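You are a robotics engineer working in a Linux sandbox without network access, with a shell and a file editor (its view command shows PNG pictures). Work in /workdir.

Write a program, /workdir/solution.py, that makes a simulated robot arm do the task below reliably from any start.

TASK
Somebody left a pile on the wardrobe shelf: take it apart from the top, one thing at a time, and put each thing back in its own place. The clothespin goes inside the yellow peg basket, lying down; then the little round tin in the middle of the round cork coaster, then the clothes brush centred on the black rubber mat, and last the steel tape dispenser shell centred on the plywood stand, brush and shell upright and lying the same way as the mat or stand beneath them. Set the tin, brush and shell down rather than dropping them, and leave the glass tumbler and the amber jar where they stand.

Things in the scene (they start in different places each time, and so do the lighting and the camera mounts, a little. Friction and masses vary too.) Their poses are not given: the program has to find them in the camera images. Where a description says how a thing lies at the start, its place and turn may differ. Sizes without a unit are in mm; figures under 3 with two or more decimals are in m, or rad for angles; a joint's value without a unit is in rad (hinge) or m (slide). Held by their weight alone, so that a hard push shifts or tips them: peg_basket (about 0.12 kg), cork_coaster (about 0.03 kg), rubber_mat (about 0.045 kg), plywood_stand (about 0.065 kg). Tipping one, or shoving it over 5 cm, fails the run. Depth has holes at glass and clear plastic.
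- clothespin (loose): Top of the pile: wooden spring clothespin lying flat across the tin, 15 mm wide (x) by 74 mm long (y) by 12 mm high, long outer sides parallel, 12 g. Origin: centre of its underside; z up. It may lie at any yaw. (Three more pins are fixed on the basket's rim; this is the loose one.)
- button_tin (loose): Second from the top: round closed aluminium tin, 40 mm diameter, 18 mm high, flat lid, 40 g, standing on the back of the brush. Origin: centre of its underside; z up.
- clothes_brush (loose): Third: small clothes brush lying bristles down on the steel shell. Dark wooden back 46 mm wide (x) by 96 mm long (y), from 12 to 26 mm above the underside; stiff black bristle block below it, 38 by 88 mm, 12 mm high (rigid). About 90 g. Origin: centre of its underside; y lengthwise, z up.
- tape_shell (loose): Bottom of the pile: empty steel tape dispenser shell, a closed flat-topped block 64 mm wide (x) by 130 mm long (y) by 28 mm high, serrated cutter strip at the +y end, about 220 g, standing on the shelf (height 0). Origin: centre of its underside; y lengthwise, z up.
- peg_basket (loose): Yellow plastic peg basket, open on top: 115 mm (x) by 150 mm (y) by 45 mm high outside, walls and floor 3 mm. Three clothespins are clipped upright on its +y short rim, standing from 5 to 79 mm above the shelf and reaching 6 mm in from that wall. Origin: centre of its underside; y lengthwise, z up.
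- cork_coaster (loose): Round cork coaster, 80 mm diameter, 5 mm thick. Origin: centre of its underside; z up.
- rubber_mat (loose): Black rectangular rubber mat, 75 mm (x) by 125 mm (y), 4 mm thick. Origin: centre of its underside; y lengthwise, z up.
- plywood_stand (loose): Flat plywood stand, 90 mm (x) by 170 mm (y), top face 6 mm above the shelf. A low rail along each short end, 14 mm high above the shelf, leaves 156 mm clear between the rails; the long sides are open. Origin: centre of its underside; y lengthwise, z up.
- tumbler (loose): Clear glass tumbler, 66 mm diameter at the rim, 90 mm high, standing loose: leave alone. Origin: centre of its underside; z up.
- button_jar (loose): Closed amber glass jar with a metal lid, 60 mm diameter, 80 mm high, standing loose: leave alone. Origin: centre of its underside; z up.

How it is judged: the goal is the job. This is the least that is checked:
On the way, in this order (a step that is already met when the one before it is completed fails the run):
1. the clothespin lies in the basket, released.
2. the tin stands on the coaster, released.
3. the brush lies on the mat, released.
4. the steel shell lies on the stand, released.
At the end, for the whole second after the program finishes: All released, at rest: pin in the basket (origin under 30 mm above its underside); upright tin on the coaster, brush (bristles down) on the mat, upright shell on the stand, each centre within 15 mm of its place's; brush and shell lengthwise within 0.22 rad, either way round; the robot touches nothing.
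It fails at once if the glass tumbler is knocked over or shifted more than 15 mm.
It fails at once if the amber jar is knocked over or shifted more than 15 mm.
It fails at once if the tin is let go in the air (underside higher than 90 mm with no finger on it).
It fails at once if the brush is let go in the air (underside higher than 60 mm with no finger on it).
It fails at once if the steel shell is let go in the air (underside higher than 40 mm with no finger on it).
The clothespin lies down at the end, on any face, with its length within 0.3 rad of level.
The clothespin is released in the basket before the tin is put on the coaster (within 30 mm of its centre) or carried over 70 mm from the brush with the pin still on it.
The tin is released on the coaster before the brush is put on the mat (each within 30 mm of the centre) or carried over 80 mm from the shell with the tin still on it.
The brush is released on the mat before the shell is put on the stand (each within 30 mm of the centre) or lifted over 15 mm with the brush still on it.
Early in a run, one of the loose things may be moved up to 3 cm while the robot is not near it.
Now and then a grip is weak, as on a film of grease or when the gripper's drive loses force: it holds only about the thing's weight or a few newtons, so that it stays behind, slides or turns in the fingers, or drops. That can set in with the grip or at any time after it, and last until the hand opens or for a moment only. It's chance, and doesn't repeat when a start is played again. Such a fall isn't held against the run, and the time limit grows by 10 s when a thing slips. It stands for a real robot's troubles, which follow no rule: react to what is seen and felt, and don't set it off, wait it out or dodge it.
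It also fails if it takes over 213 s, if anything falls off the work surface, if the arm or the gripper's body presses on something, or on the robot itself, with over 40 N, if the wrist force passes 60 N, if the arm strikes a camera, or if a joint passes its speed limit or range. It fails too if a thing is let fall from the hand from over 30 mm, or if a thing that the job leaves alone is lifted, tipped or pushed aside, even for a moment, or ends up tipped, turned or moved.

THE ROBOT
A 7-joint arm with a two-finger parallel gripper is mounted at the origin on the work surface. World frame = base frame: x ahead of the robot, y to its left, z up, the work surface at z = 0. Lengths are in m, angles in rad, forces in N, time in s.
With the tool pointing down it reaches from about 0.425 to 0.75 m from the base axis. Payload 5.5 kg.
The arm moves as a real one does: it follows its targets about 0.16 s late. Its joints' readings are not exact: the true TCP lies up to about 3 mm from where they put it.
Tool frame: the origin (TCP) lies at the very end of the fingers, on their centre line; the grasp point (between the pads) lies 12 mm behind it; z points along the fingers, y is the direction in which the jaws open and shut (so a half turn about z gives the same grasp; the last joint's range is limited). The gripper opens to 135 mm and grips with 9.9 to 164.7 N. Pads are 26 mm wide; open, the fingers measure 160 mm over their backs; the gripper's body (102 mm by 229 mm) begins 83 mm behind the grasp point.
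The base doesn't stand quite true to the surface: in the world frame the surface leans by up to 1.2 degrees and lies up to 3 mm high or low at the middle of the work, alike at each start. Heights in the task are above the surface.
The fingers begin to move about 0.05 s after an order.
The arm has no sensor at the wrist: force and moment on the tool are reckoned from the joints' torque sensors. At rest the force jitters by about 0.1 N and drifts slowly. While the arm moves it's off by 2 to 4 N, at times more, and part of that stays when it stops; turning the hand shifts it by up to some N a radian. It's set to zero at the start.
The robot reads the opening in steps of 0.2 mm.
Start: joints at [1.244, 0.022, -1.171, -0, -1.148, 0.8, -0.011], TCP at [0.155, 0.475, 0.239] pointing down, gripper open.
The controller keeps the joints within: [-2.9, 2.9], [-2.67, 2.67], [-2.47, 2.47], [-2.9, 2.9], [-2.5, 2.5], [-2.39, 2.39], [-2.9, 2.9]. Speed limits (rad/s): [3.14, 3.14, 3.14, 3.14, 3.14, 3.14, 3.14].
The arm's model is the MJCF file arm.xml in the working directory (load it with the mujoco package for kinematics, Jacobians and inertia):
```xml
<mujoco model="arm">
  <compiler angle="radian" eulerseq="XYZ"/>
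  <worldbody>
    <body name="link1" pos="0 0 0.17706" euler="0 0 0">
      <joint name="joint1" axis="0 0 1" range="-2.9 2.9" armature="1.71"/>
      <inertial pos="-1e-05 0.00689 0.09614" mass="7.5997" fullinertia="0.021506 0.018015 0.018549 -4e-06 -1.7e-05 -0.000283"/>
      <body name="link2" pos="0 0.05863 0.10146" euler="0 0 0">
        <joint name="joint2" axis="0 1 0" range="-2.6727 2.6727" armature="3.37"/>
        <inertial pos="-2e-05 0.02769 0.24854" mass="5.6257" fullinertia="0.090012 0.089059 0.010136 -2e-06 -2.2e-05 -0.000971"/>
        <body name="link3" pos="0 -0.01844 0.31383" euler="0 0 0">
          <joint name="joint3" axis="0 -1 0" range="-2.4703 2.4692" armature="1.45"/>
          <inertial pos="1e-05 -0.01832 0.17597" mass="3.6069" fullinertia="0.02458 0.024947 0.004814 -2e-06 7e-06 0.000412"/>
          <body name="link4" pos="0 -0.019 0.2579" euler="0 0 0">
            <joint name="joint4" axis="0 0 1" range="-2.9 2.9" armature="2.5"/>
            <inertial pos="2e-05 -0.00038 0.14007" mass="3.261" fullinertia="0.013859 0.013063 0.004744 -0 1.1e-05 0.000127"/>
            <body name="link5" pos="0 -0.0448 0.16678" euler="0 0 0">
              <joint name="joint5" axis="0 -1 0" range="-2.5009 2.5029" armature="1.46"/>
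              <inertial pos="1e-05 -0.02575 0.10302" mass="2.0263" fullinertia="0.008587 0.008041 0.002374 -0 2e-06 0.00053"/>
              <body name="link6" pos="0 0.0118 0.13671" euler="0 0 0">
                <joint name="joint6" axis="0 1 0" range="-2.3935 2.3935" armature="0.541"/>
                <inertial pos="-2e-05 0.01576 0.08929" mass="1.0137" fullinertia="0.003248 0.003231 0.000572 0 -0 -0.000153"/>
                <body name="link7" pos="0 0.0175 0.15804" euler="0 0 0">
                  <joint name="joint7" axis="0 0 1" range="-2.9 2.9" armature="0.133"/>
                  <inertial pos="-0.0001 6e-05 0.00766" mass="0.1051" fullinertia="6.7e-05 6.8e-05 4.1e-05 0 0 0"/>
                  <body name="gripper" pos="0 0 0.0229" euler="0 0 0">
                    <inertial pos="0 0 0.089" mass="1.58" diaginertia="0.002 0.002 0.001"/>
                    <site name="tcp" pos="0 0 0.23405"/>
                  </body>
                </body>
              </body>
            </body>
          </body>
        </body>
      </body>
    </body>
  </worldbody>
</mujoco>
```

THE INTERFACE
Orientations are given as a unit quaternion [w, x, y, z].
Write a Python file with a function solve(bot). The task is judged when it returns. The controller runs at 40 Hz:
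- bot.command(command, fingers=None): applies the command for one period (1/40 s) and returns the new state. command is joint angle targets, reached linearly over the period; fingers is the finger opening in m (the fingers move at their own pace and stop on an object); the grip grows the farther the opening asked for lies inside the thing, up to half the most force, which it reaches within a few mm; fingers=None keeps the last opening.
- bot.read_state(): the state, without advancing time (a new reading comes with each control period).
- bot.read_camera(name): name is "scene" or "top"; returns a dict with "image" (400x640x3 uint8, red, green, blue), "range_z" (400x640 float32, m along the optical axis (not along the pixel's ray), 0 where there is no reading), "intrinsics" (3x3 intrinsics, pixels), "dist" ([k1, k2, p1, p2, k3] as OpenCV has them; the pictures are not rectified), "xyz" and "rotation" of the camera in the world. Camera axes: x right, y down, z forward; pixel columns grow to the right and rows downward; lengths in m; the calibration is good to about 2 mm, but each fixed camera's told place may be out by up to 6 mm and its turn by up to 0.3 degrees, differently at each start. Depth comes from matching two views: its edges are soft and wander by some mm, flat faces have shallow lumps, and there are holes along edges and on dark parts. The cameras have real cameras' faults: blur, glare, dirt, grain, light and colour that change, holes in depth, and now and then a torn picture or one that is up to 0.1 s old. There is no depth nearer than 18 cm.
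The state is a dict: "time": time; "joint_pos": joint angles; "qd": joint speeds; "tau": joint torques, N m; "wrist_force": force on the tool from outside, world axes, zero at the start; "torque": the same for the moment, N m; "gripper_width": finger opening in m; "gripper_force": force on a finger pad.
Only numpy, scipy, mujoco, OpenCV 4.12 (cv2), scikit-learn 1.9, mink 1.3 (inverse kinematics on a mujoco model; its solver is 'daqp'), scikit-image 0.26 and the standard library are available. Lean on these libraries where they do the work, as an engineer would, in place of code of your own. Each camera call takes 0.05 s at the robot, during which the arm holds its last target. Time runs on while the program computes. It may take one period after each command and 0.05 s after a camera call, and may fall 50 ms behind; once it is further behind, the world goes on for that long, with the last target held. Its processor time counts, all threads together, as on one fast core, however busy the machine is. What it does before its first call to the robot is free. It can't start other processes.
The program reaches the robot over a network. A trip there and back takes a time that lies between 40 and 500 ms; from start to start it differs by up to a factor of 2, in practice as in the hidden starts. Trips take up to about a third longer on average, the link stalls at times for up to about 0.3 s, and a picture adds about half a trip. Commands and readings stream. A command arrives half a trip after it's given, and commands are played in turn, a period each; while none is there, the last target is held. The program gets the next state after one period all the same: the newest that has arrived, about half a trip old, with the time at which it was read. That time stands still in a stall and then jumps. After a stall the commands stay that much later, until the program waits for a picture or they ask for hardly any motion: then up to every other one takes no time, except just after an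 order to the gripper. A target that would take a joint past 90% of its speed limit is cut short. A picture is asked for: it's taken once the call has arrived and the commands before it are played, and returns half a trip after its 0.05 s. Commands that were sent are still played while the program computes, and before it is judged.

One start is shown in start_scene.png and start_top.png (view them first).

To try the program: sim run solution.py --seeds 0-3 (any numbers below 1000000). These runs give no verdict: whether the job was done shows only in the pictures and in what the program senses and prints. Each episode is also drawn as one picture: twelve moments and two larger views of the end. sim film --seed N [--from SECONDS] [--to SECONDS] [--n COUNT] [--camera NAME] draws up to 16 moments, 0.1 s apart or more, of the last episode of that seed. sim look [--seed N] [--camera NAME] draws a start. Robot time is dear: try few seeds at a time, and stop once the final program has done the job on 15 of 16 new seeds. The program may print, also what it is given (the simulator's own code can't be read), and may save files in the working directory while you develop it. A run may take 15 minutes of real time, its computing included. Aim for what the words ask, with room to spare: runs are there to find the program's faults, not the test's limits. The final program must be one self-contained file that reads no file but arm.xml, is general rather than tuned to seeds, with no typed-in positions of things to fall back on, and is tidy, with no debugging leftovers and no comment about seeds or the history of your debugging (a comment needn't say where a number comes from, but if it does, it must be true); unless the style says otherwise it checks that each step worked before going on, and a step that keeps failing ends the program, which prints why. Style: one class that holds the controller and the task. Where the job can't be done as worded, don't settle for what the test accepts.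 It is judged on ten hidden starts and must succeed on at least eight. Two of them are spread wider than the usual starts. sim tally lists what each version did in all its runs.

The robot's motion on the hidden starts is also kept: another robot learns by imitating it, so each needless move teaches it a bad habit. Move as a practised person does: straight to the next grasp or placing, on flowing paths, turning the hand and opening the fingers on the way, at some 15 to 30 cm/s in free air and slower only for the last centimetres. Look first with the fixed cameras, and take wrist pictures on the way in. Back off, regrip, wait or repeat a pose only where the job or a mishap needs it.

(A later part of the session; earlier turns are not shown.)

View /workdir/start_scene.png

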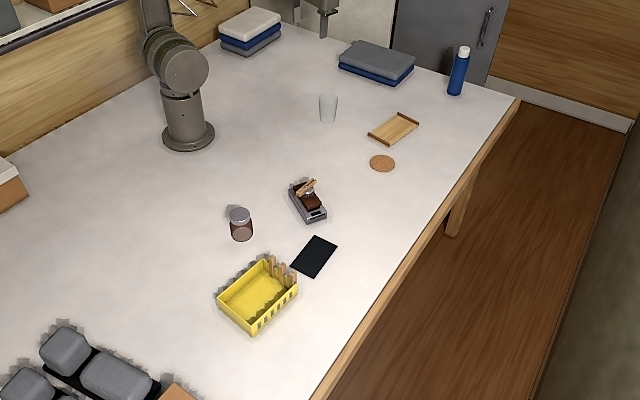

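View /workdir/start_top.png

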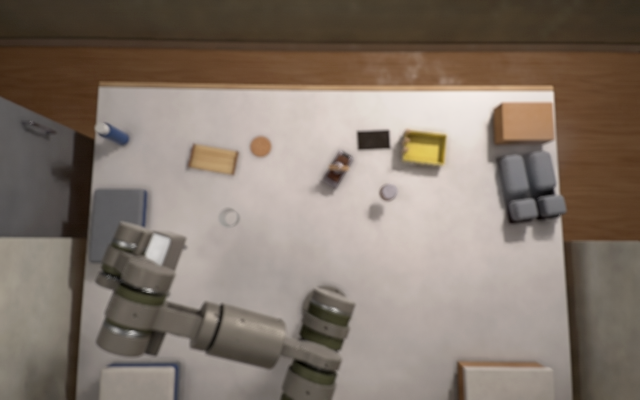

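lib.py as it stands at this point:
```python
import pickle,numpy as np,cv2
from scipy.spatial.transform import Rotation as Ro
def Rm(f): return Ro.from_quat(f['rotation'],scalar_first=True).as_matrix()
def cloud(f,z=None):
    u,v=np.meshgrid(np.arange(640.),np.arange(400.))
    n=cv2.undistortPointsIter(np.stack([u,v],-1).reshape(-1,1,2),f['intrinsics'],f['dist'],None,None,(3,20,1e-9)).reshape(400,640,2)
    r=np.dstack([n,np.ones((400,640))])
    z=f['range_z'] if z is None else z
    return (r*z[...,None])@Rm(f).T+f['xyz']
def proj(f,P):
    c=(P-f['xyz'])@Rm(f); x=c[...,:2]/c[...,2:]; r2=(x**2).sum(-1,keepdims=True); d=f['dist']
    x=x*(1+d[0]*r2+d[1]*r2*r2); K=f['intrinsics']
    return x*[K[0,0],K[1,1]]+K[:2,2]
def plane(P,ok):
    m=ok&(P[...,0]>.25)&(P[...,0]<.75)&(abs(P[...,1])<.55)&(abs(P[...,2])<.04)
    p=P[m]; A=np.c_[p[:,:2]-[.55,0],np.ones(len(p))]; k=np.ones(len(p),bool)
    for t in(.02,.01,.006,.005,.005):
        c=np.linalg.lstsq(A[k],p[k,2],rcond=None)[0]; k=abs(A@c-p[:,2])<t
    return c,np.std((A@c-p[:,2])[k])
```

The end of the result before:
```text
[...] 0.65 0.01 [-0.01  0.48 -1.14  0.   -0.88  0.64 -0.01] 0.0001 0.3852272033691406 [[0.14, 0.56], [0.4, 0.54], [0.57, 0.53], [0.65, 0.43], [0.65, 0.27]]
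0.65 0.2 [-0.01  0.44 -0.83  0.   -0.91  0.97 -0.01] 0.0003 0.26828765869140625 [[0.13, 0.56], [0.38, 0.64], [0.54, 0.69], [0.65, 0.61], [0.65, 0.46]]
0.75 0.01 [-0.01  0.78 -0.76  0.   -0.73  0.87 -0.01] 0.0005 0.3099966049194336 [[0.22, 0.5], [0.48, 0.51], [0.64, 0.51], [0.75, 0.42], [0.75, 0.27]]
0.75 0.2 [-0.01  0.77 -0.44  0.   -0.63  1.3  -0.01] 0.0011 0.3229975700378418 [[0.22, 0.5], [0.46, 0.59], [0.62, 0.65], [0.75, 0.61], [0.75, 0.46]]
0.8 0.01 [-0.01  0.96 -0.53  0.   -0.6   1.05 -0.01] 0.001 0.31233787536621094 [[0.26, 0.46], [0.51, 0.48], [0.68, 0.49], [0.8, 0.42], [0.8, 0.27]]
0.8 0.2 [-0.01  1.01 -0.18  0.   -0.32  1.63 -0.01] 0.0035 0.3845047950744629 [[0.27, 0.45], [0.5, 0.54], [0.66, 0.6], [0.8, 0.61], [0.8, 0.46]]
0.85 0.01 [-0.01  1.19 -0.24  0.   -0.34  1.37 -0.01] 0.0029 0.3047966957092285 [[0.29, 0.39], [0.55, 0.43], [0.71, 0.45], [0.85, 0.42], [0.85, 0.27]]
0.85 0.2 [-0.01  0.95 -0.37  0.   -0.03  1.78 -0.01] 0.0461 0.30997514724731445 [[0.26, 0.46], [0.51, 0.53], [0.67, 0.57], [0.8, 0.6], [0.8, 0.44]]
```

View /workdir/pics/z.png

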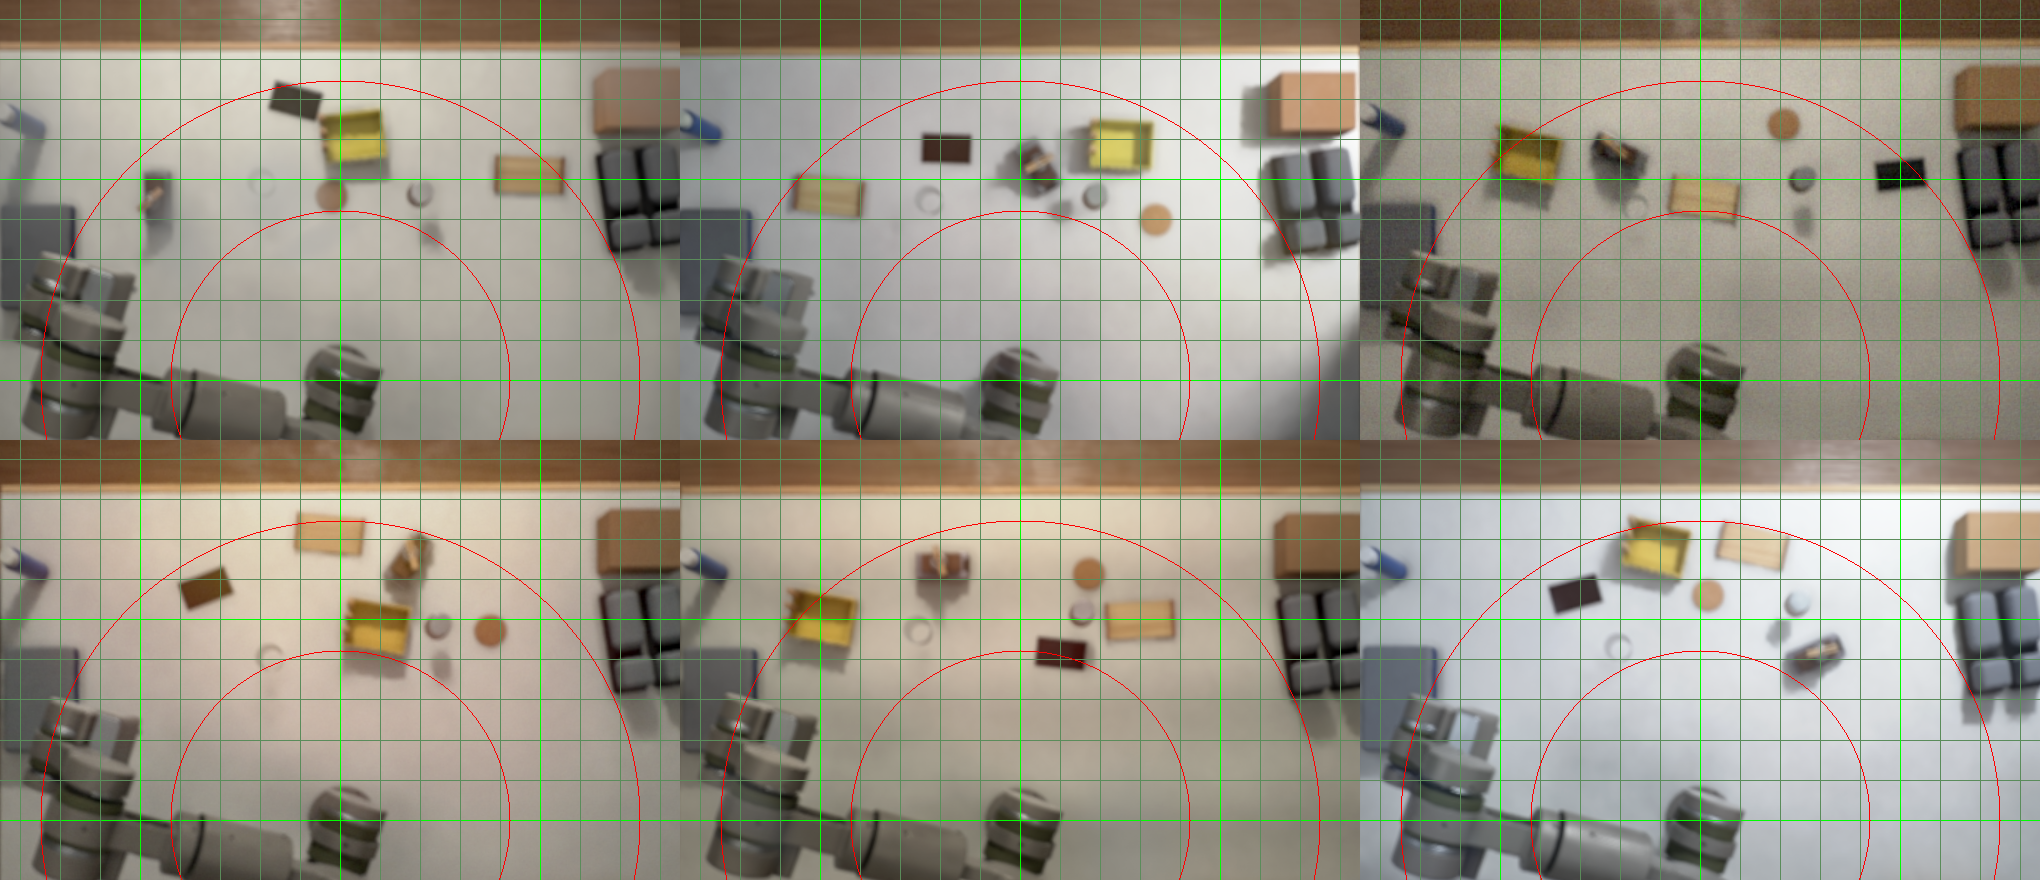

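```bash
cd /workdir; cat > probe.py <<'E'
import numpy as np, pickle, os, mujoco, mink
def solve(bot):
    m=mujoco.MjModel.from_xml_path('arm.xml'); c=mink.Configuration(m); c2=mink.Configuration(m)
    ft=mink.FrameTask('tcp','site',1,1); pt=mink.PostureTask(m,[0,.005,.005,.3,.005,.005,0])
    s=bot.read_state(); q0=s['joint_pos'].copy(); c.update(q0); pt.set_target(q0)
    log=[]; pics=[]
    def fk(q): c2.update(q); return c2.get_transform_frame_to_world('tcp','site').as_matrix()
    T=fk(q0); cur=np.r_[T[:3,3],np.arctan2(T[1,1],T[0,1])-np.pi]
    def step(p,g=None):
        nonlocal cur
        a=p[3]; y=-np.array([np.cos(a),np.sin(a),0]); z=np.array([0,0,-1.]); R=np.c_[np.cross(y,z),y,z]
        ft.set_target(mink.SE3.from_rotation_and_translation(mink.SO3.from_matrix(R),p[:3]))
        for i in range(2): c.integrate_inplace(mink.solve_ik(c,[ft,pt],1,'daqp',1e-3),1)
        s=bot.command(c.q.copy(),g); cur=p.copy(); log.append((p.copy(),fk(s['joint_pos']),s)); return s
    def move(p,g=None,v=.3):
        a=cur.copy(); p=np.array(p,float); n=int(40*max(1.5*np.linalg.norm(p[:3]-a[:3])/v,abs(p[3]-a[3]),.5))
        for t in np.arange(1,n+1)/n: step(a+(p-a)*t*t*(3-2*t),g)
    def hold(n,g=None):
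        for i in range(n): s=step(cur,g)
        return s
    def pic():
        hold(12); a=bot.read_camera('scene'); b=bot.read_camera('top'); s=bot.read_state(); pics.append((a,b,fk(s['joint_pos']),s))
    print(cur); pic()
    for (x,y),a in zip([(.33,.33),(.7,.37),(.72,-.37),(.3,-.38)],[-.5,.6,0,-1.2]):
        move([x,y,.13,a],.05); pic()
        move([x,y,.016,a],.01); s=hold(20); f0=s['wrist_force'][2]
        for i in range(200):
            s=step(cur-[0,0,.0002,0])
            if s['wrist_force'][2]-f0>5: break
        s=hold(16); print(x,y,'cmd',cur[2].round(4),'fk',log[-1][1][:3,3].round(4),(s['wrist_force']).round(1),f0)
        move([x,y,.13,a],.1)
    pic()
    k=len(os.listdir('data')); fn='data/p_%d.pkl'%int(pics[0][0]['xyz'][0]*1e4); pickle.dump((log,pics),open(fn,'wb')); print(fn)
E
sim run probe.py --seeds 1-2;  sim run probe.py --seeds 4; ls pics
```

```text
seed 1: stopped at 32.31 s: the force at the wrist passed 60 N (32.31 s)
  peaks (forces smoothed over 0.04 s; joint_speed as a share of its limit): {'wrist_N': 61.33, 'joint_speed': 0.35}
  printed:
    [ 0.15514458  0.47493712  0.23796072 -0.31576243]
    0.33 0.33 cmd -0.0036 fk [0.33   0.3301 0.0004] [-9.1 -7.  49.3] 0.943053624695217
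    0.7 0.37 cmd -0.0054 fk [ 0.6996  0.37   -0.0011] [-6.1  2.5 37.2] 2.203081079277328
    0.72 -0.37 cmd 0.0014 fk [ 0.7202 -0.3707  0.0067] [-6.9  8.7 42.1] 1.5816072798192624
    0.3 -0.38 cmd 0.0042 fk [ 0.2998 -0.3803  0.0081] [-11.6  10.   47.3] 0.3708916713601049
seed 2: stopped at 30.95 s: the force at the wrist passed 60 N (30.95 s)
  peaks (forces smoothed over 0.04 s; joint_speed as a share of its limit): {'wrist_N': 62.57, 'joint_speed': 0.35}
  printed:
    [ 0.15512758  0.47493362  0.23796311 -0.31574908]
    0.33 0.33 cmd -0.0032 fk [0.33   0.3301 0.0004] [-7.  -7.4 48.2] 2.9090284055344418
    0.7 0.37 cmd -0.0044 fk [ 0.6995  0.37   -0.001 ] [-4.3 -1.3 27.9] 1.3774453654817327
    0.72 -0.37 cmd 0.0026 fk [ 0.72   -0.3706  0.0067] [-8.   3.6 35.9] 1.8466867397835895
    0.3 -0.38 cmd 0.0046 fk [ 0.2996 -0.3805  0.0081] [-8.   6.8 46.5] 1.3724730607004827
seed 1 drawn, picture: /workdir/pics/film_8_1.png
seed 2 drawn, picture: /workdir/pics/film_8_2.png
2 run
seed 4: stopped at 7.79 s: the force at the wrist passed 60 N (7.79 s)
  peaks (forces smoothed over 0.04 s; joint_speed as a share of its limit): {'wrist_N': 60.03, 'joint_speed': 0.18}
  printed:
    [ 0.15513502  0.47494716  0.23796275 -0.3157359 ]
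    0.33 0.33 cmd -0.004 fk [3.300e-01 3.301e-01 3.000e-04] [-6.6 -6.8 51.3] -0.23880408767179406
seed 4 drawn, picture: /workdir/pics/film_9_4.png
1 run
all_scene.png
all_top.png
film_8_1.png
film_8_2.png
film_9_4.png
z.png
```

View /workdir/pics/film_8_1.png

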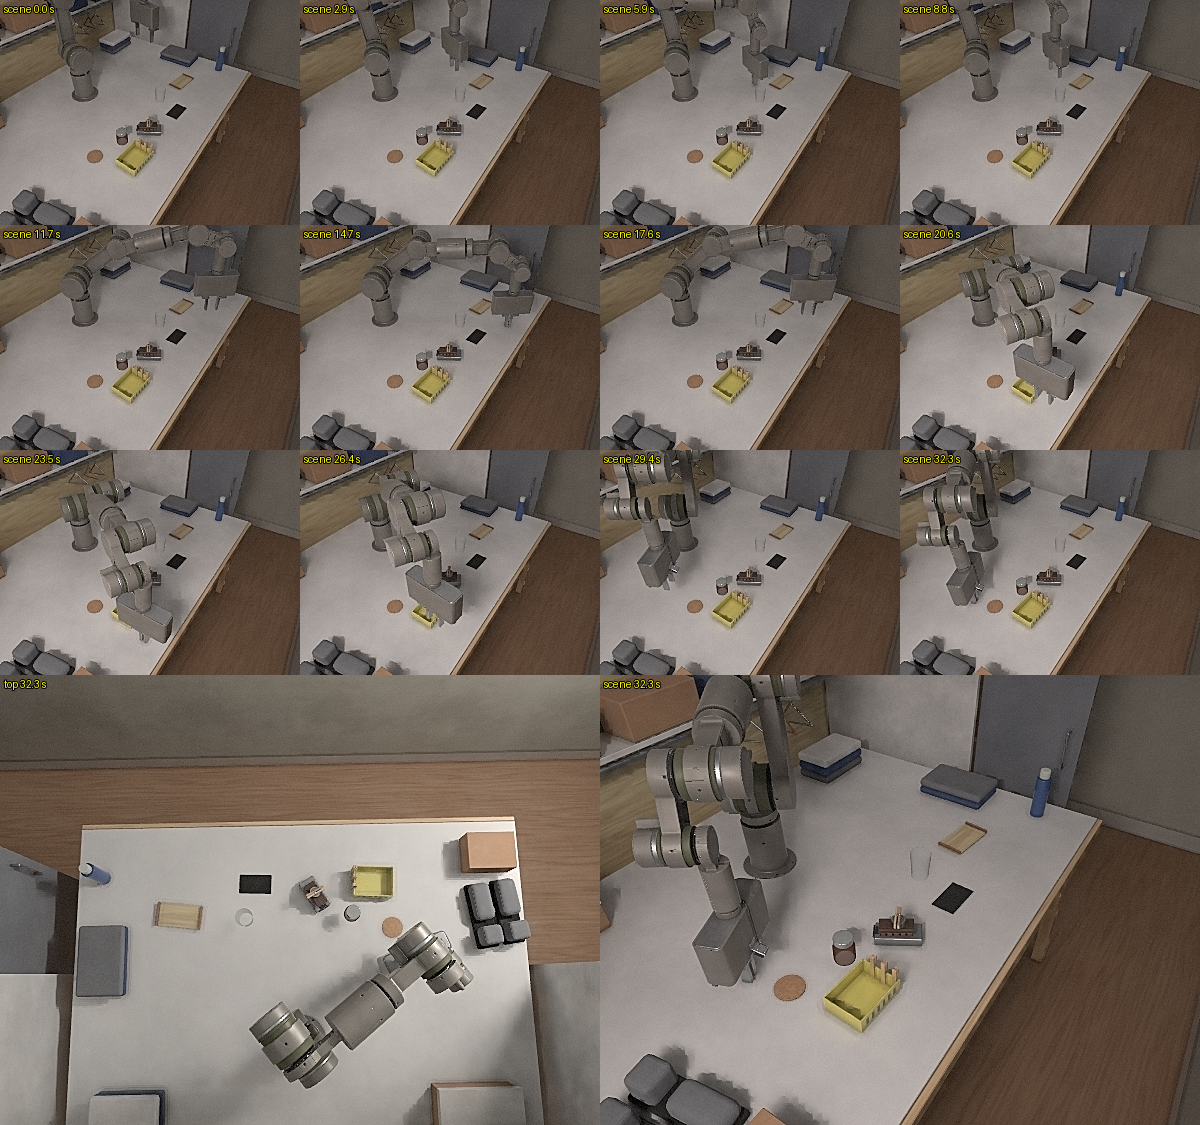

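```bash
cd /workdir; python - <<'E'
s=open('probe.py').read()
a=s.index("    for (x,y),a in zip"); b=s.index("    k=len(os")
s=s[:a]+'''    for p,g in [([.45,.4,.13,-.3],.05),([.55,.2,.13,.7],.05),([.6,0,.13,1.6],.07),([.6,-.15,.13,.6],.1),([.5,-.35,.13,-.6],.05),([.36,-.2,.13,-1.6],.05),([.36,-.2,.13,-2.6],.135)]:
        move(p,g); pic()
    move([.33,-.1,.13,-1],.01); move([.33,-.1,.010,-1],.01); s=hold(20); f0=s['wrist_force'][2]
    for i in range(200):
        s=step(cur-[0,0,.00005,0])
        if s['wrist_force'][2]-f0>2: break
    hold(30); move([.33,-.1,.05,-1])
'''+s[b:]
open('probe.py','w').write(s)
E
sim run probe.py --seeds 0-1; ls data
```

```text
seed 0: ran (25.02 s, 0.06 s of it while the program computed)
  peaks (forces smoothed over 0.04 s; joint_speed as a share of its limit): {'wrist_N': 13.93, 'joint_speed': 0.77}
  printed:
    [ 0.15515083  0.47495587  0.23797527 -0.31579693]
    data/p_10577.pkl
seed 1: ran (27.58 s)
  peaks (forces smoothed over 0.04 s; joint_speed as a share of its limit): {'wrist_N': 17.12, 'joint_speed': 0.77}
  printed:
    [ 0.15514458  0.47493712  0.23796072 -0.31576243]
    data/p_10603.pkl
seed 0 drawn, picture: /workdir/pics/film_11_0.png
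seed 1 drawn, picture: /workdir/pics/film_11_1.png
2 run
p_10577.pkl
p_10603.pkl
s0.pkl
s1.pkl
s2.pkl
s3.pkl
s4.pkl
s5.pkl
```

```bash
cd /workdir; cat > v.py <<'E'
from lib import *
np.set_printoptions(suppress=True,linewidth=160)
log,pics=pickle.load(open('data/p_10603.pkl','rb'))
o=[];e=[]
for a,b,T,s in pics:
    u,v=proj(a,T[:3,3]+[0,0,.05]).round().astype(int); print(T[:3,3].round(4),s['gripper_width'],s['wrist_force'].round(1))
    im=cv2.copyMakeBorder(a['image'][...,::-1].copy(),99,99,99,99,0)[v+99-60:v+99+60,u+99-60:u+99+60]; im=cv2.resize(im,(480,480),interpolation=2)
    for sg in(-1,1):
        p=(proj(a,T[:3,3]+sg*T[:3,1]*s['gripper_width']/2)-[u-60,v-60]+.5)*4; cv2.circle(im,tuple(p.astype(int)),2,(0,0,255),-1)
    o.append(im)
    P=cloud(a);h=P[...,2]; im=cv2.applyColorMap(np.clip((h)/.35*255,0,255).astype('u1'),cv2.COLORMAP_TURBO); im[a['range_z']==0]=0
    e.append(cv2.resize(cv2.copyMakeBorder(im,99,99,99,99,0)[v+99-60:v+99+60,u+99-60:u+99+60],(480,480),interpolation=0))
cv2.imwrite('pics/z.png',np.vstack([np.hstack(o[:4]),np.hstack(e[:4]),np.hstack(o[4:]),np.hstack(e[4:])]))
for p,T,s in log[-110::3]: print(round(s['time'],3),round(p[2]*1e3,2),round(T[2,3]*1e3,2),s['wrist_force'].round(1))
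for p,T,s in log[10:110:3]: print(round(s['time'],3),(p[:3]*1e3).round(1),(T[:3,3]*1e3).round(1),s['wrist_force'].round(1),round(s['gripper_width'],4))
E
python v.py
```

View /workdir/pics/z.png

```text
[0.155  0.4745 0.238 ] 0.135135 [-0.4  0.6  0.2]
[0.45 0.4  0.13] 0.049896 [-0.9  2.6  0.3]
[0.5498 0.2    0.1294] 0.049896 [0.7 6.2 0.3]
[0.5778 0.1054 0.1248] 0.069993 [1.2 9.2 1.2]
[ 0.5999 -0.1501  0.13  ] 0.100023 [3.5 5.8 0.2]
[ 0.4999 -0.3498  0.13  ] 0.049896 [0.1 1.2 0.6]
[ 0.3603 -0.2     0.13  ] 0.049896 [-7.  -1.1 -0.7]
[ 0.3599 -0.1998  0.1298] 0.134904 [-8.4  6.   0.8]
23.217 6.7 7.71 [-2.8  0.4  2.6]
23.292 6.55 7.56 [-2.8  0.4  2.7]
23.358 6.4 7.43 [-2.9  0.4  2.7]
23.442 6.25 7.26 [-2.8  0.4  2.6]
23.5 6.1 7.12 [-2.9  0.5  2.7]
23.583 5.95 6.96 [-2.8  0.6  2.6]
23.658 5.8 6.8 [-2.7  0.5  2.6]
23.733 5.65 6.67 [-2.7  0.6  2.6]
23.817 5.5 6.5 [-2.6  0.5  2.7]
23.883 5.35 6.38 [-2.6  0.4  2.6]
23.958 5.2 6.22 [-2.5  0.5  2.5]
24.033 5.05 6.09 [-2.5  0.5  2.5]
24.108 4.9 5.93 [-2.7  0.4  2.4]
24.192 4.75 5.76 [-2.7  0.5  2.6]
24.267 4.6 5.6 [-2.8  0.5  2.6]
24.342 4.45 5.46 [-2.8  0.5  2.6]
24.417 4.3 5.32 [-2.9  0.6  2.5]
24.492 4.15 5.16 [-2.8  0.6  2.4]
24.55 4.0 5.05 [-2.7  0.6  2.3]
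24.642 3.85 4.87 [-2.6  0.6  2.3]
24.717 3.75 4.8 [-3.2  1.   5.6]
24.792 3.75 4.79 [-3.8  1.1  8.6]
24.867 3.75 4.77 [-4.3  1.3 11.2]
24.933 3.75 4.75 [-4.8  1.5 13.2]
25.008 3.75 4.76 [-5.2  1.6 15.5]
25.067 3.75 4.75 [-5.6  1.7 17.1]
25.158 3.75 4.74 [-5.9  1.9 18.6]
25.242 3.75 4.74 [-6.   1.9 19. ]
25.317 3.75 4.73 [-6.1  1.9 19.1]
25.383 3.75 4.73 [-6.1  1.9 19.2]
25.467 4.09 4.73 [-6.2  1.9 19.2]
25.542 8.56 4.74 [-6.1  1.9 19.1]
25.617 16.78 4.73 [-6.1  2.  19.1]
25.692 26.88 4.74 [-6.1  2.  19.2]
25.742 36.97 4.73 [-6.1  1.9 19.2]
25.842 45.19 4.74 [-6.1  2.  19.1]
25.908 49.66 4.74 [-6.1  1.9 19.1]
0.117 [155.1 474.9 238. ] [155.1 474.9 238. ] [ 0.  0. -0.] 0.1351
1.283 [156.  474.7 237.7] [155.  474.6 238. ] [-0.6 -0.1  0.3] 0.1351
1.358 [160.3 473.6 236.1] [155.2 475.2 238. ] [-0.5  0.4  0.6] 0.1351
1.433 [167.8 471.7 233.3] [155.2 475.2 238. ] [-0.5  0.2  0.7] 0.1351
1.508 [178.3 469.1 229.5] [155.2 475.2 238. ] [-0.5  0.1  0.8] 0.1351
1.583 [191.3 465.7 224.7] [155.2 475.2 238. ] [-0.5  0.1  0.7] 0.1351
1.65 [206.5 461.9 219.2] [155.2 475.2 238. ] [-0.5  0.2  0.8] 0.1337
1.733 [223.5 457.6 212.9] [155.3 475.  237.8] [-1.5  0.6  1.3] 0.1213
1.808 [242.  452.9 206.2] [157.8 474.3 236.6] [-2.8  1.2  1. ] 0.1067
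1.875 [261.6 447.9 199. ] [162.7 472.8 234.9] [-3.2  1.2  1.1] 0.0933
1.958 [281.9 442.7 191.5] [172.1 469.6 231.9] [-2.5  0.8  1.5] 0.0767
2.033 [302.6 437.5 184. ] [183.7 466.8 229. ] [-1.4  1.9  1.4] 0.0614
2.108 [323.2 432.2 176.4] [197.6 463.8 225.7] [-1.5  0.7  0.8] 0.0524
2.175 [343.6 427.1 169. ] [211.5 460.5 221.2] [-2.5  1.1 -0.8] 0.0506
2.258 [363.1 422.1 161.8] [230.6 455.8 214.4] [-0.6  2.2 -0.1] 0.0501
2.325 [381.6 417.4 155. ] [247.2 451.7 208.4] [-2.2  1.8 -0.1] 0.0501
2.408 [398.6 413.1 148.8] [268.9 446.3 200.6] [-1.2  3.3 -0.3] 0.0499
2.483 [413.8 409.2 143.2] [289.  441.1 193. ] [-1.4  2.2  0.4] 0.0499
2.55 [426.9 405.9 138.5] [306.6 435.7 185.1] [-1.1  2.2  0.5] 0.0499
2.633 [437.3 403.2 134.6] [327.8 428.4 174.4] [-1.3  2.2 -0.5] 0.0499
2.708 [444.9 401.3 131.9] [347.2 423.  166.6] [-1.1  2.3 -0.1] 0.0499
2.775 [449.2 400.2 130.3] [364.  418.7 160.4] [-1.5  1.8 -0.4] 0.0499
2.85 [450. 400. 130.] [381.9 414.3 153.9] [-0.9  1.6  0. ] 0.0499
2.933 [450. 400. 130.] [400.3 410.1 147.3] [-1.7  1.3 -0. ] 0.0499
3.0 [450. 400. 130.] [413.6 407.3 142.6] [-1.4  0.7 -0.1] 0.0499
3.083 [450. 400. 130.] [428.4 405.2 137.8] [-0.9  1.4  0.9] 0.0499
4.25 [450.2 399.7 130. ] [450. 400. 130.] [-0.9  2.6  0.3] 0.0499
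4.317 [452.3 395.3 130. ] [450. 400. 130.] [-0.9  2.6  0.4] 0.0499
4.4 [456.8 386.4 130. ] [450. 400. 130.] [-1.   2.6  0.3] 0.0499
4.467 [463.1 373.7 130. ] [450. 400. 130.] [-1.   2.7  0.3] 0.0499
4.542 [471.  357.9 130. ] [450. 400. 130.] [-1.   2.6  0.3] 0.0499
4.625 [480.1 339.9 130. ] [450. 400. 130.] [-1.   2.6  0.3] 0.0499
4.7 [489.8 320.3 130. ] [450.7 399.2 130. ] [-1.7  3.5  0. ] 0.0499
4.775 [500. 300. 130.] [453.4 396.2 130. ] [-1.4  4.5  0.7] 0.0499
```

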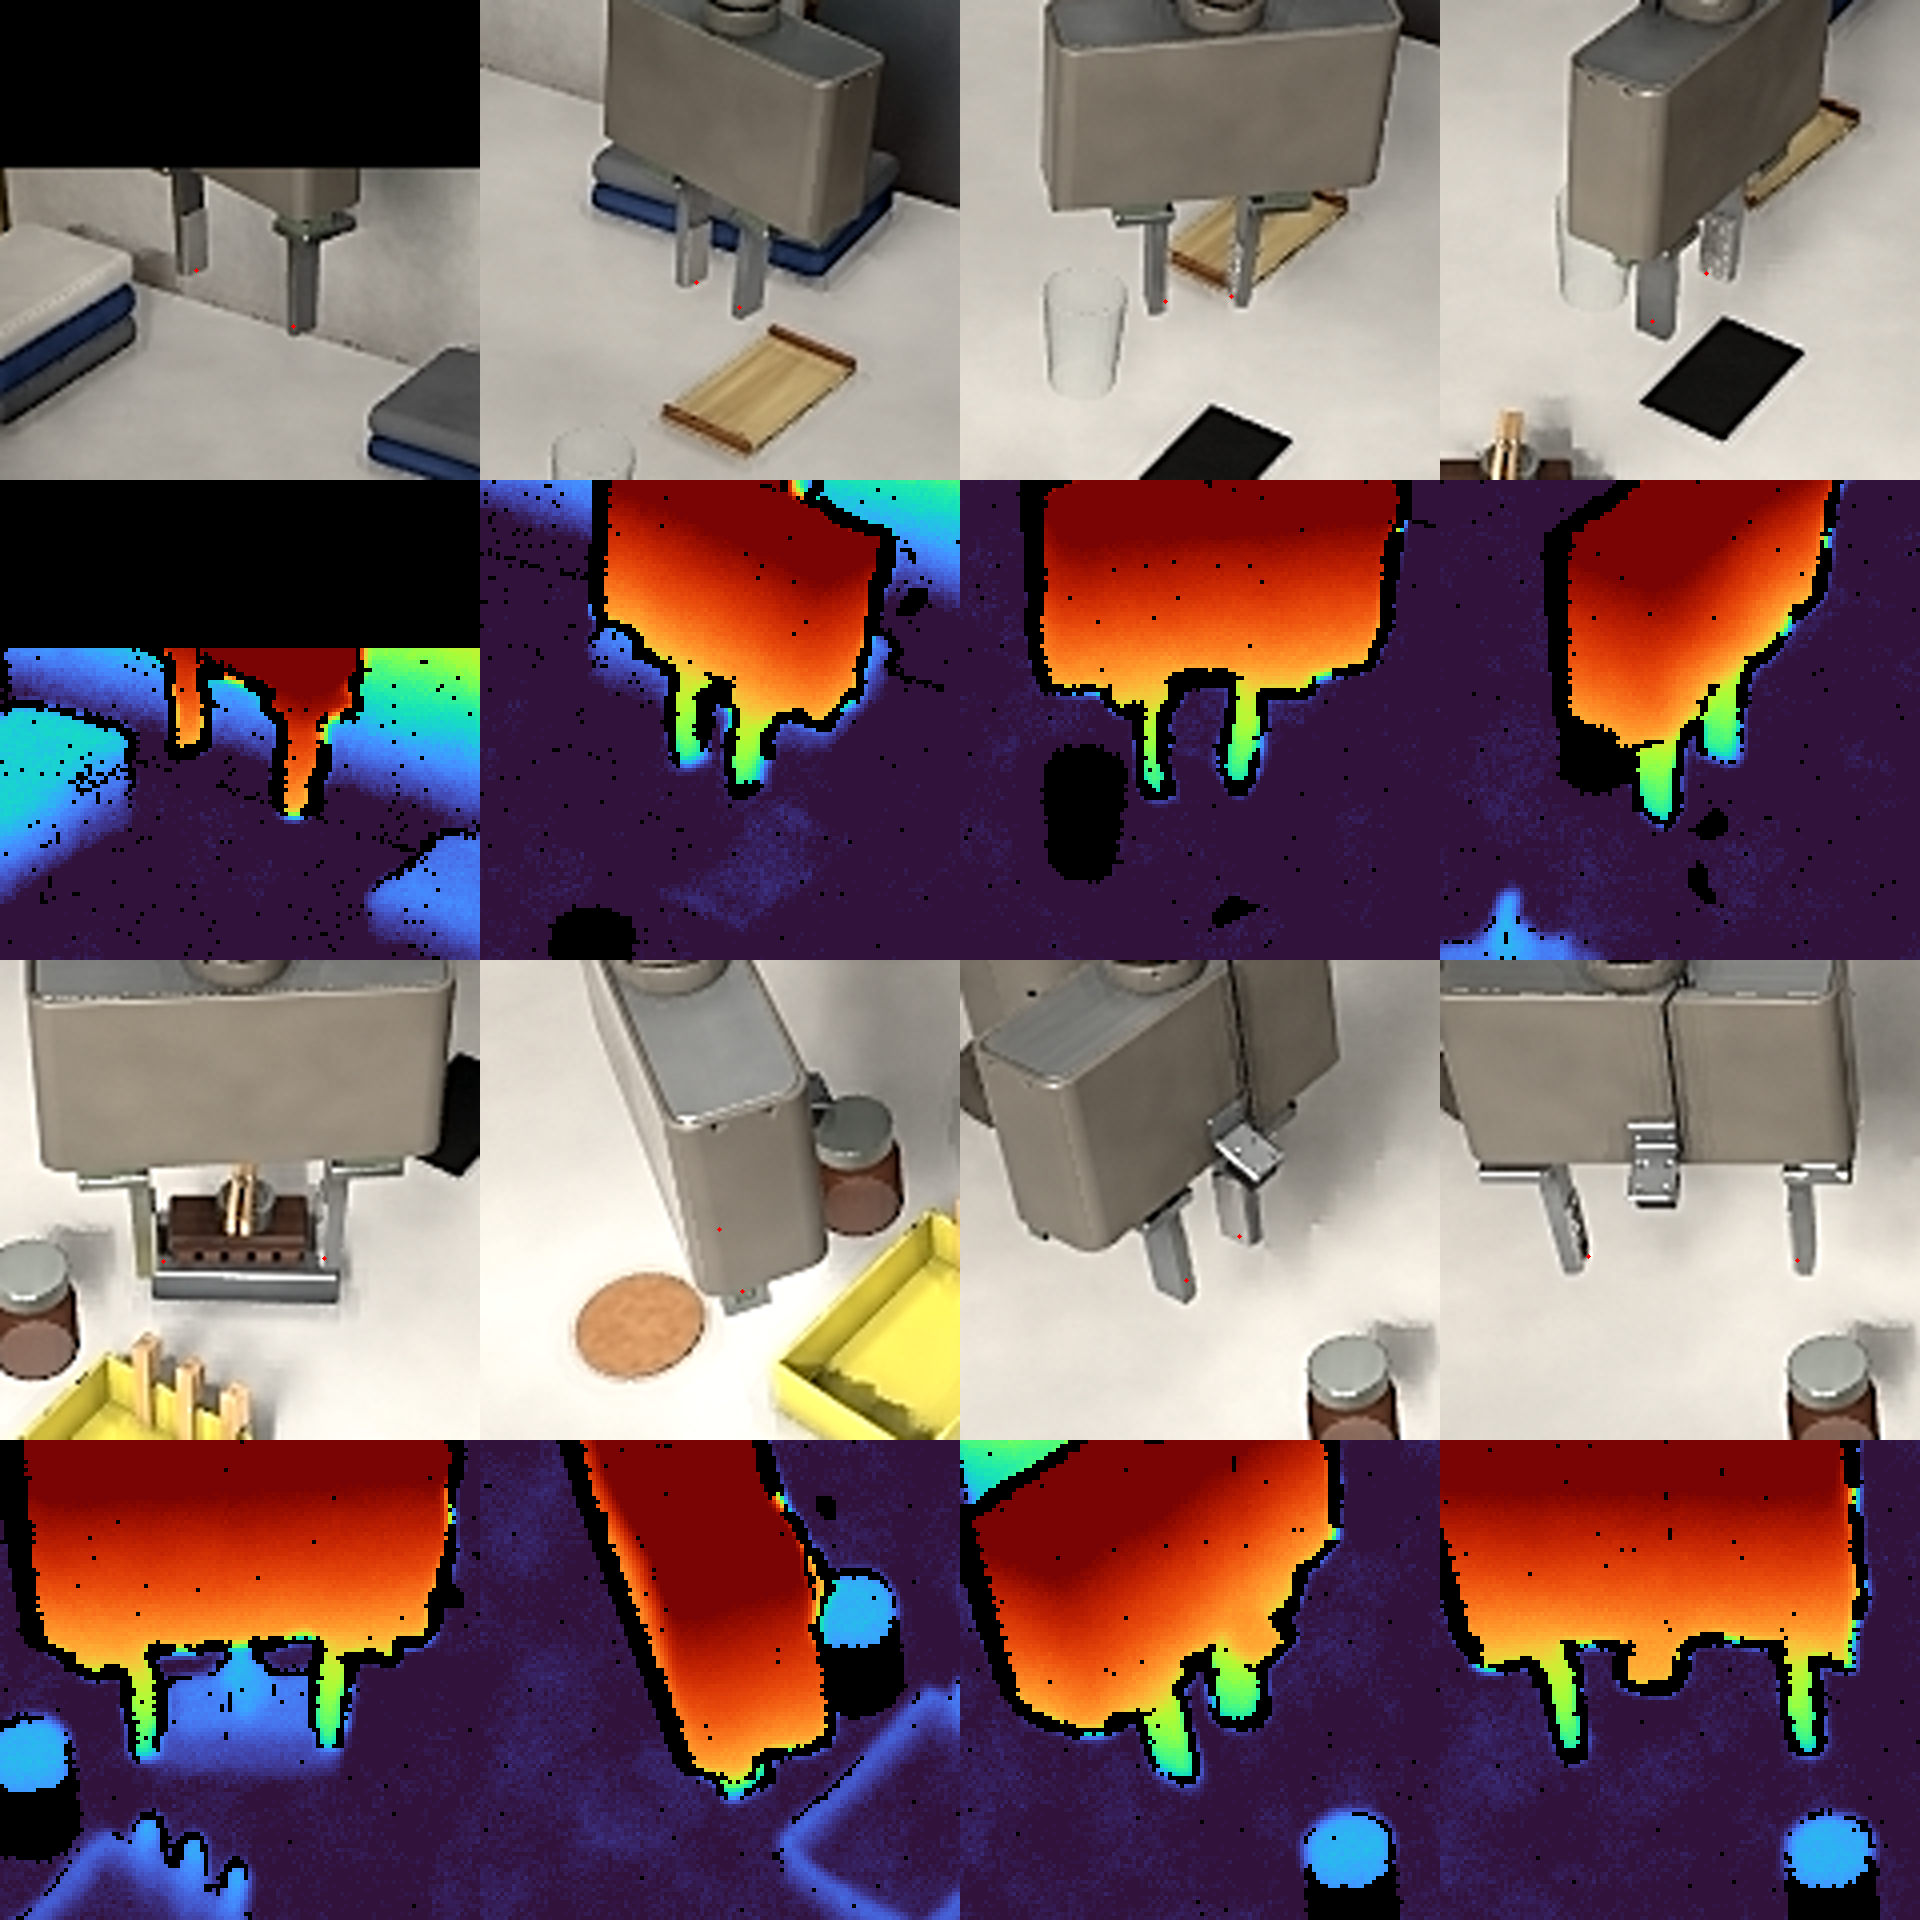

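```bash
cd /workdir; cat > v.py <<'E'
from lib import *
from scipy.optimize import least_squares
np.set_printoptions(suppress=True,linewidth=160,precision=1)
def sdf(p,s):
    hx,hy,z0,z1,r=s
    q=np.abs(p[:,:2])-[hx-r,hy-r]; d=np.linalg.norm(np.maximum(q,0),axis=1)+np.minimum(q.max(1),0)-r
    e=np.abs(-p[:,2]-(z0+z1)/2)-(z1-z0)/2
    return np.hypot(np.maximum(d,0),np.maximum(e,0))+np.minimum(np.maximum(d,e),0)
img=np.zeros((2*700,1800,3),'u1')
for fi,fn in enumerate(['p_10577','p_10603']):
    log,pics=pickle.load(open(f'data/{fn}.pkl','rb'))
    S=[]
    for k,(a,b,T,s) in enumerate(pics):
      for ci,f in enumerate((a,b)):
        ok=cv2.erode(((f['range_z']>0)|(cv2.medianBlur(f['range_z'],3)>0)).astype('u1'),np.ones((5,5)))>0; ok&=f['range_z']>0
        P=cloud(f)[ok]; p=(P-T[:3,3])@T[:3,:3]
        m=(abs(p[:,0])<.1)&(abs(p[:,1])<.14)&(p[:,2]<.01)&(p[:,2]>-.3); p=p[m]; P=P[m]
        if ci==0:
          col=[int(c) for c in cv2.applyColorMap(np.uint8([[k*32+16]]),cv2.COLORMAP_HSV)[0,0]]
          for j,(u,v,sel) in enumerate([(0,2,p[:,0]<1),(1,2,p[:,0]<1),(0,1,(p[:,2]<-.12)&(p[:,2]>-.19))]):
            q=p[sel]; img[(fi*700+(650 if v==2 else 350)+q[:,v]*2000).astype(int),(j*600+300+q[:,u]*2000).astype(int)]=col
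        print(k,ci,len(p),end=';')
cv2.imwrite('pics/z.png',cv2.dilate(img,np.ones((2,2))))
E
python v.py
```

View /workdir/pics/z.png

```text
0 0 168;0 1 635;1 0 2957;1 1 58;2 0 4080;2 1 146;3 0 3437;3 1 483;4 0 5483;4 1 151;5 0 3108;5 1 88;6 0 4884;6 1 2;7 0 5274;7 1 130;0 0 381;0 1 558;1 0 3068;1 1 21;2 0 4129;2 1 115;3 0 3461;3 1 380;4 0 5763;4 1 127;5 0 3505;5 1 53;6 0 5183;6 1 1;7 0 5549;7 1 53;
```

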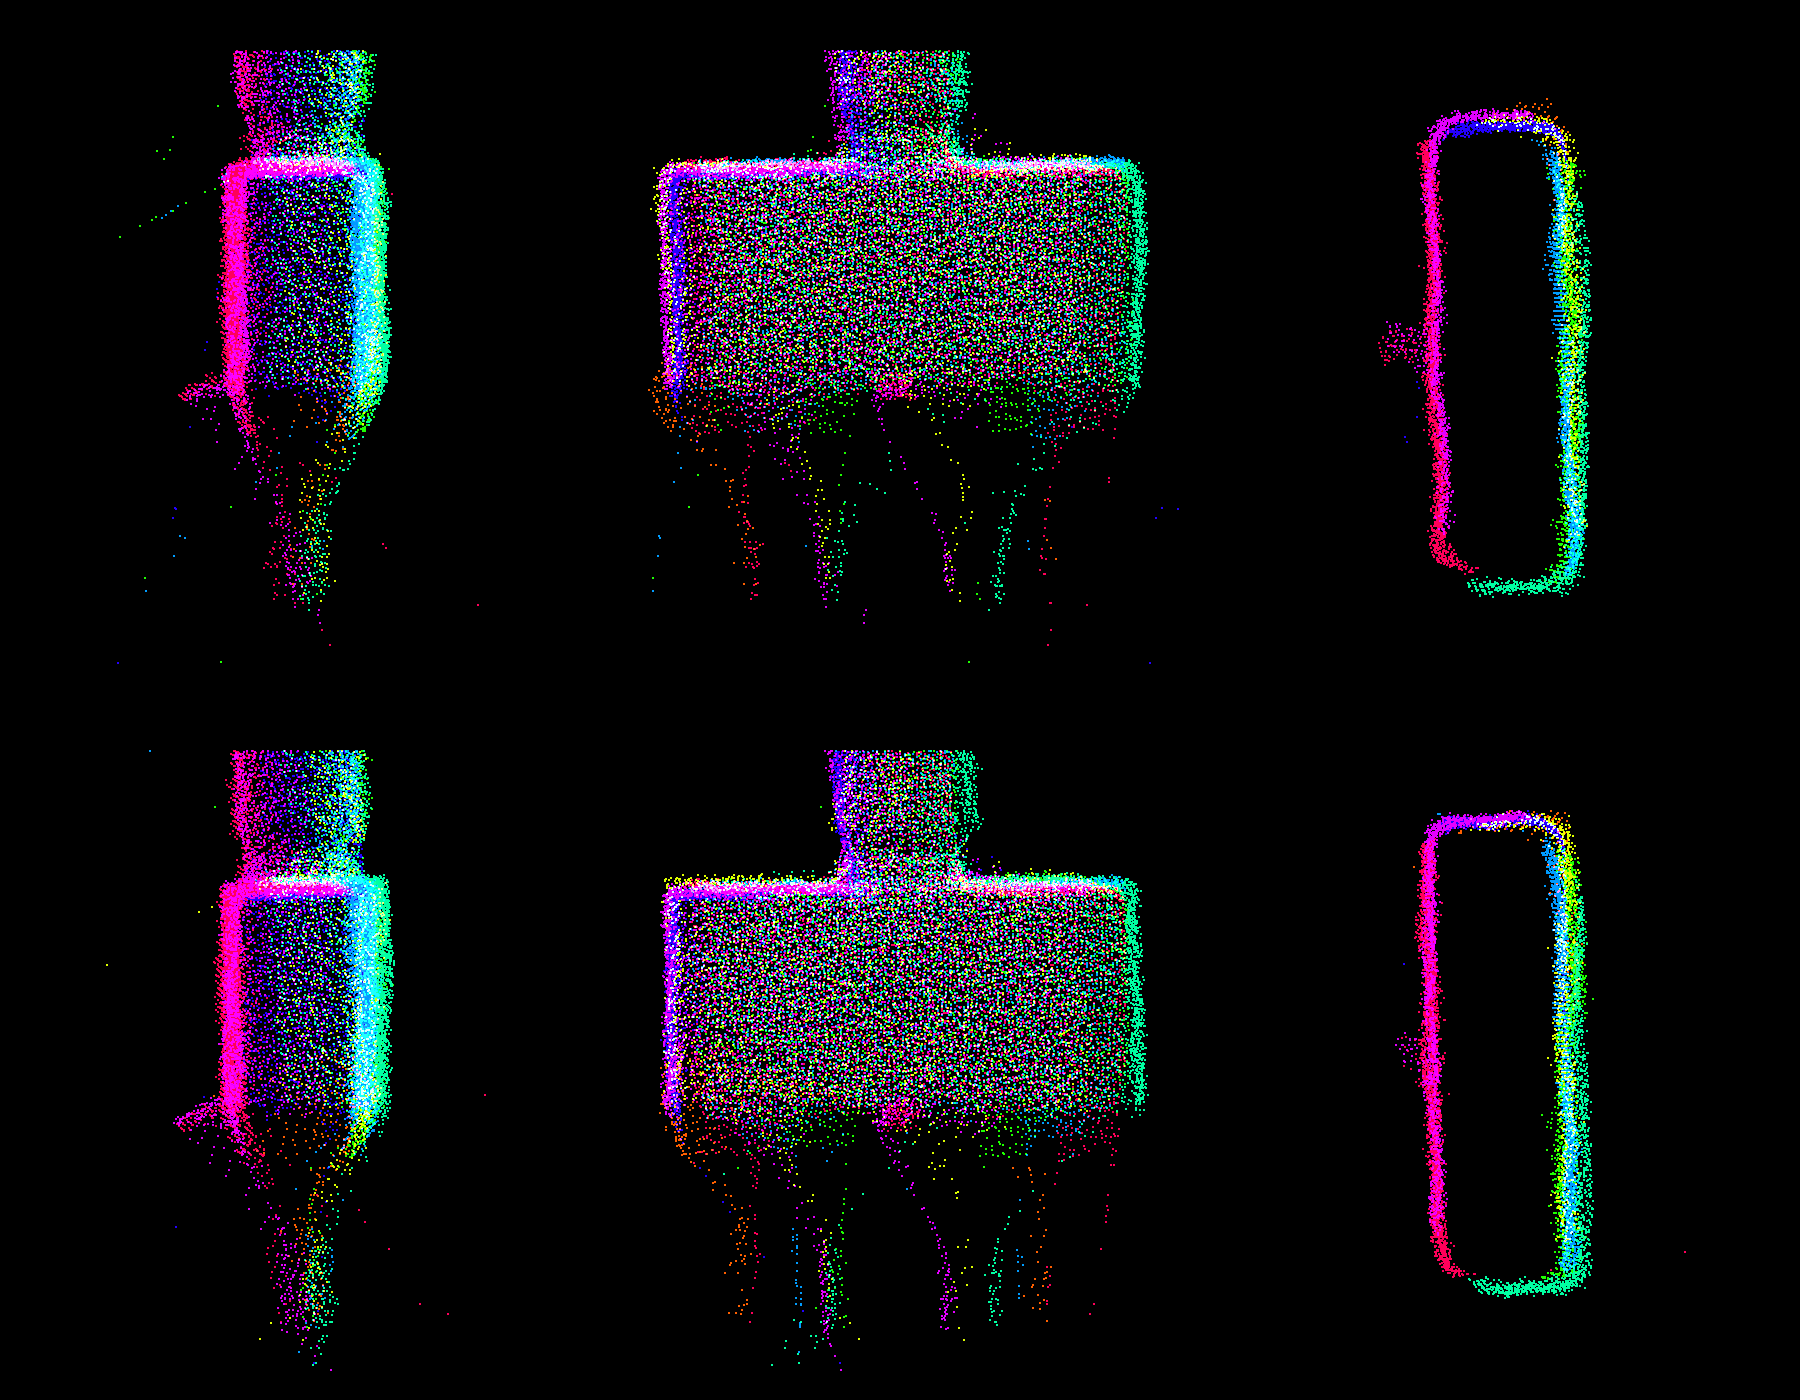

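```bash
cd /workdir; cat > v.py <<'E'
from lib import *
from scipy.optimize import least_squares
np.set_printoptions(suppress=True,linewidth=160,precision=1)
TP=np.array([[.33,.33,.0005],[.7,.37,-.001],[.72,-.37,.0068],[.3,-.38,.0082],[.33,-.1,.0048]])
c=np.linalg.lstsq(np.c_[TP[:,:2],np.ones(5)],TP[:,2],rcond=None)[0]; print(c*1e3,(np.c_[TP[:,:2],np.ones(5)]@c-TP[:,2])*1e3)
def sdf(p,s):
    hx,hy,z1,r=s
    q=np.abs(p[:,:2])-[hx-r,hy-r]; d=np.linalg.norm(np.maximum(q,0),axis=1)+np.minimum(q.max(1),0)-r
    e=-p[:,2]-z1
    return np.hypot(np.maximum(d,0),np.maximum(e,0))+np.minimum(np.maximum(d,e),0)
for fi,fn in enumerate(['p_10577','p_10603']):
    log,pics=pickle.load(open(f'data/{fn}.pkl','rb'))
    H=[];G=[];B=[]
    for k,(f,b,T,s) in enumerate(pics):
        ok=cv2.erode(((f['range_z']>0)|(cv2.medianBlur(f['range_z'],3)>0)).astype('u1'),np.ones((5,5)))>0; ok&=f['range_z']>0
        P=cloud(f)[ok]; p=(P-T[:3,3])@T[:3,:3]
        m=(abs(p[:,0])<.055)&(abs(p[:,1])<.135)&(p[:,2]<-.14)&(p[:,2]>-.255)&(abs(p[:,1])>.045)
        if k: H.append((P[m][::3],T))
        m=(P[:,0]>.2)&(P[:,0]<.78)&(abs(P[:,1])<.55)&(abs(P[:,2])<.025); G.append(P[m][::100])
        m=(np.hypot(P[:,0],P[:,1])<.09)&(P[:,2]>.04)&(P[:,2]<.13); B.append(P[m][::3])
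    G=np.vstack(G);B=np.vstack(B); o=f['xyz']
    def W(P,x): return Ro.from_rotvec(x[:3]).apply((P-o)*(1+x[6]))+o+x[3:6]
    def res(x):
        g=W(G,x); b=W(B,x)
        return np.concatenate([sdf((W(P,x)-T[:3,3])@T[:3,:3],x[7:11]) for P,T in H]+[g[:,2]-g[:,:2]@c[:2]-c[2]])
    r=least_squares(res,[0]*7+[.034,.1145,.234,.015],loss='soft_l1',f_scale=.002,x_scale=.001); x=r.x; print(fn,x*1e3,np.median(abs(r.fun))*1e3)
    for P,T in H:
        q=least_squares(lambda t:sdf((W(P,x)+t-T[:3,3])@T[:3,:3],x[7:11]),[0,0,0],loss='soft_l1',f_scale=.002); print('  ',T[:3,3]*1e3,'raw',(W(T[:3,3],x)-T[:3,3])*1e3,'resid',q.x*1e3)
    b=W(B,x); q=least_squares(lambda t:np.hypot(*(b[:,:2]-t[:2]).T)-t[2],[0,0,.06],loss='soft_l1',f_scale=.002); print('base',q.x*1e3,len(b),np.median(abs(q.fun))*1e3)
    print([ (np.median(np.hypot(*b[(b[:,2]>z)&(b[:,2]<z+.015),:2].T))*1e3).round(1) for z in np.arange(.04,.125,.015)])
E
python v.py
```

```text
[ -2.8 -10.6   4.9] [-0.1 -0.   0.  -0.1  0.2]
p_10577 [ -3.7  -5.4   4.9   4.1   2.6  -6.8  -5.2  42.5 122.7 232.3  15.2] 2.113767950905839
   [450.  400.1 130. ] raw [  6.1 -10.1 -10. ] resid [ 0.2 -0.8  1.1]
   [549.9 200.1 129.5] raw [ 6.6 -8.6 -8.7] resid [-5.  -2.5  0.6]
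   [578.2 105.2 124.9] raw [ 6.9 -8.  -8.2] resid [-3.6  2.3 -0.6]
   [ 599.8 -150.1  130. ] raw [ 8.  -6.5 -7.1] resid [ 0.9 -1.  -2.3]
   [ 499.9 -349.7  130. ] raw [ 9.5 -6.  -6.9] resid [-4.7 -8.6  1.1]
   [ 360.3 -200.   130. ] raw [ 9.5 -7.4 -8.2] resid [1.  1.  0.4]
   [ 360.2 -199.9  130.1] raw [ 9.5 -7.4 -8.2] resid [9.3 5.9 0.2]
base [ 6.  -6.  59.6] 1419 2.42011459972416
[np.float64(67.6), np.float64(67.7), np.float64(66.6), np.float64(65.5), np.float64(65.7), np.float64(66.2)]
p_10603 [ -4.1  -0.4  -1.3  -1.3   1.1   6.7  -0.   34.8 115.8 235.1  14.5] 2.0202388933478197
   [450. 400. 130.] raw [ 0.7 -1.6  1.4] resid [ 0.3 -0.6 -0.4]
   [549.8 200.  129.4] raw [ 0.4 -1.8  2.2] resid [-1.2 -0.8  0.2]
   [577.8 105.4 124.8] raw [ 0.3 -1.8  2.6] resid [-6.7  2.9 -2. ]
   [ 599.9 -150.1  130. ] raw [-0.  -1.8  3.7] resid [14.   8.3 -1. ]
   [ 499.9 -349.8  130. ] raw [-0.3 -1.7  4.5] resid [-0.5 -2.9  1.3]
   [ 360.3 -200.   130. ] raw [-0.1 -1.5  3.8] resid [0.8 0.9 0.4]
   [ 359.9 -199.8  129.8] raw [-0.1 -1.5  3.8] resid [5.6 4.3 0.2]
base [ 5.5 -4.9 53.3] 1360 2.2745913729214675
[np.float64(58.9), np.float64(60.2), np.float64(60.2), np.float64(59.8), np.float64(59.0), np.float64(58.7)]
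```

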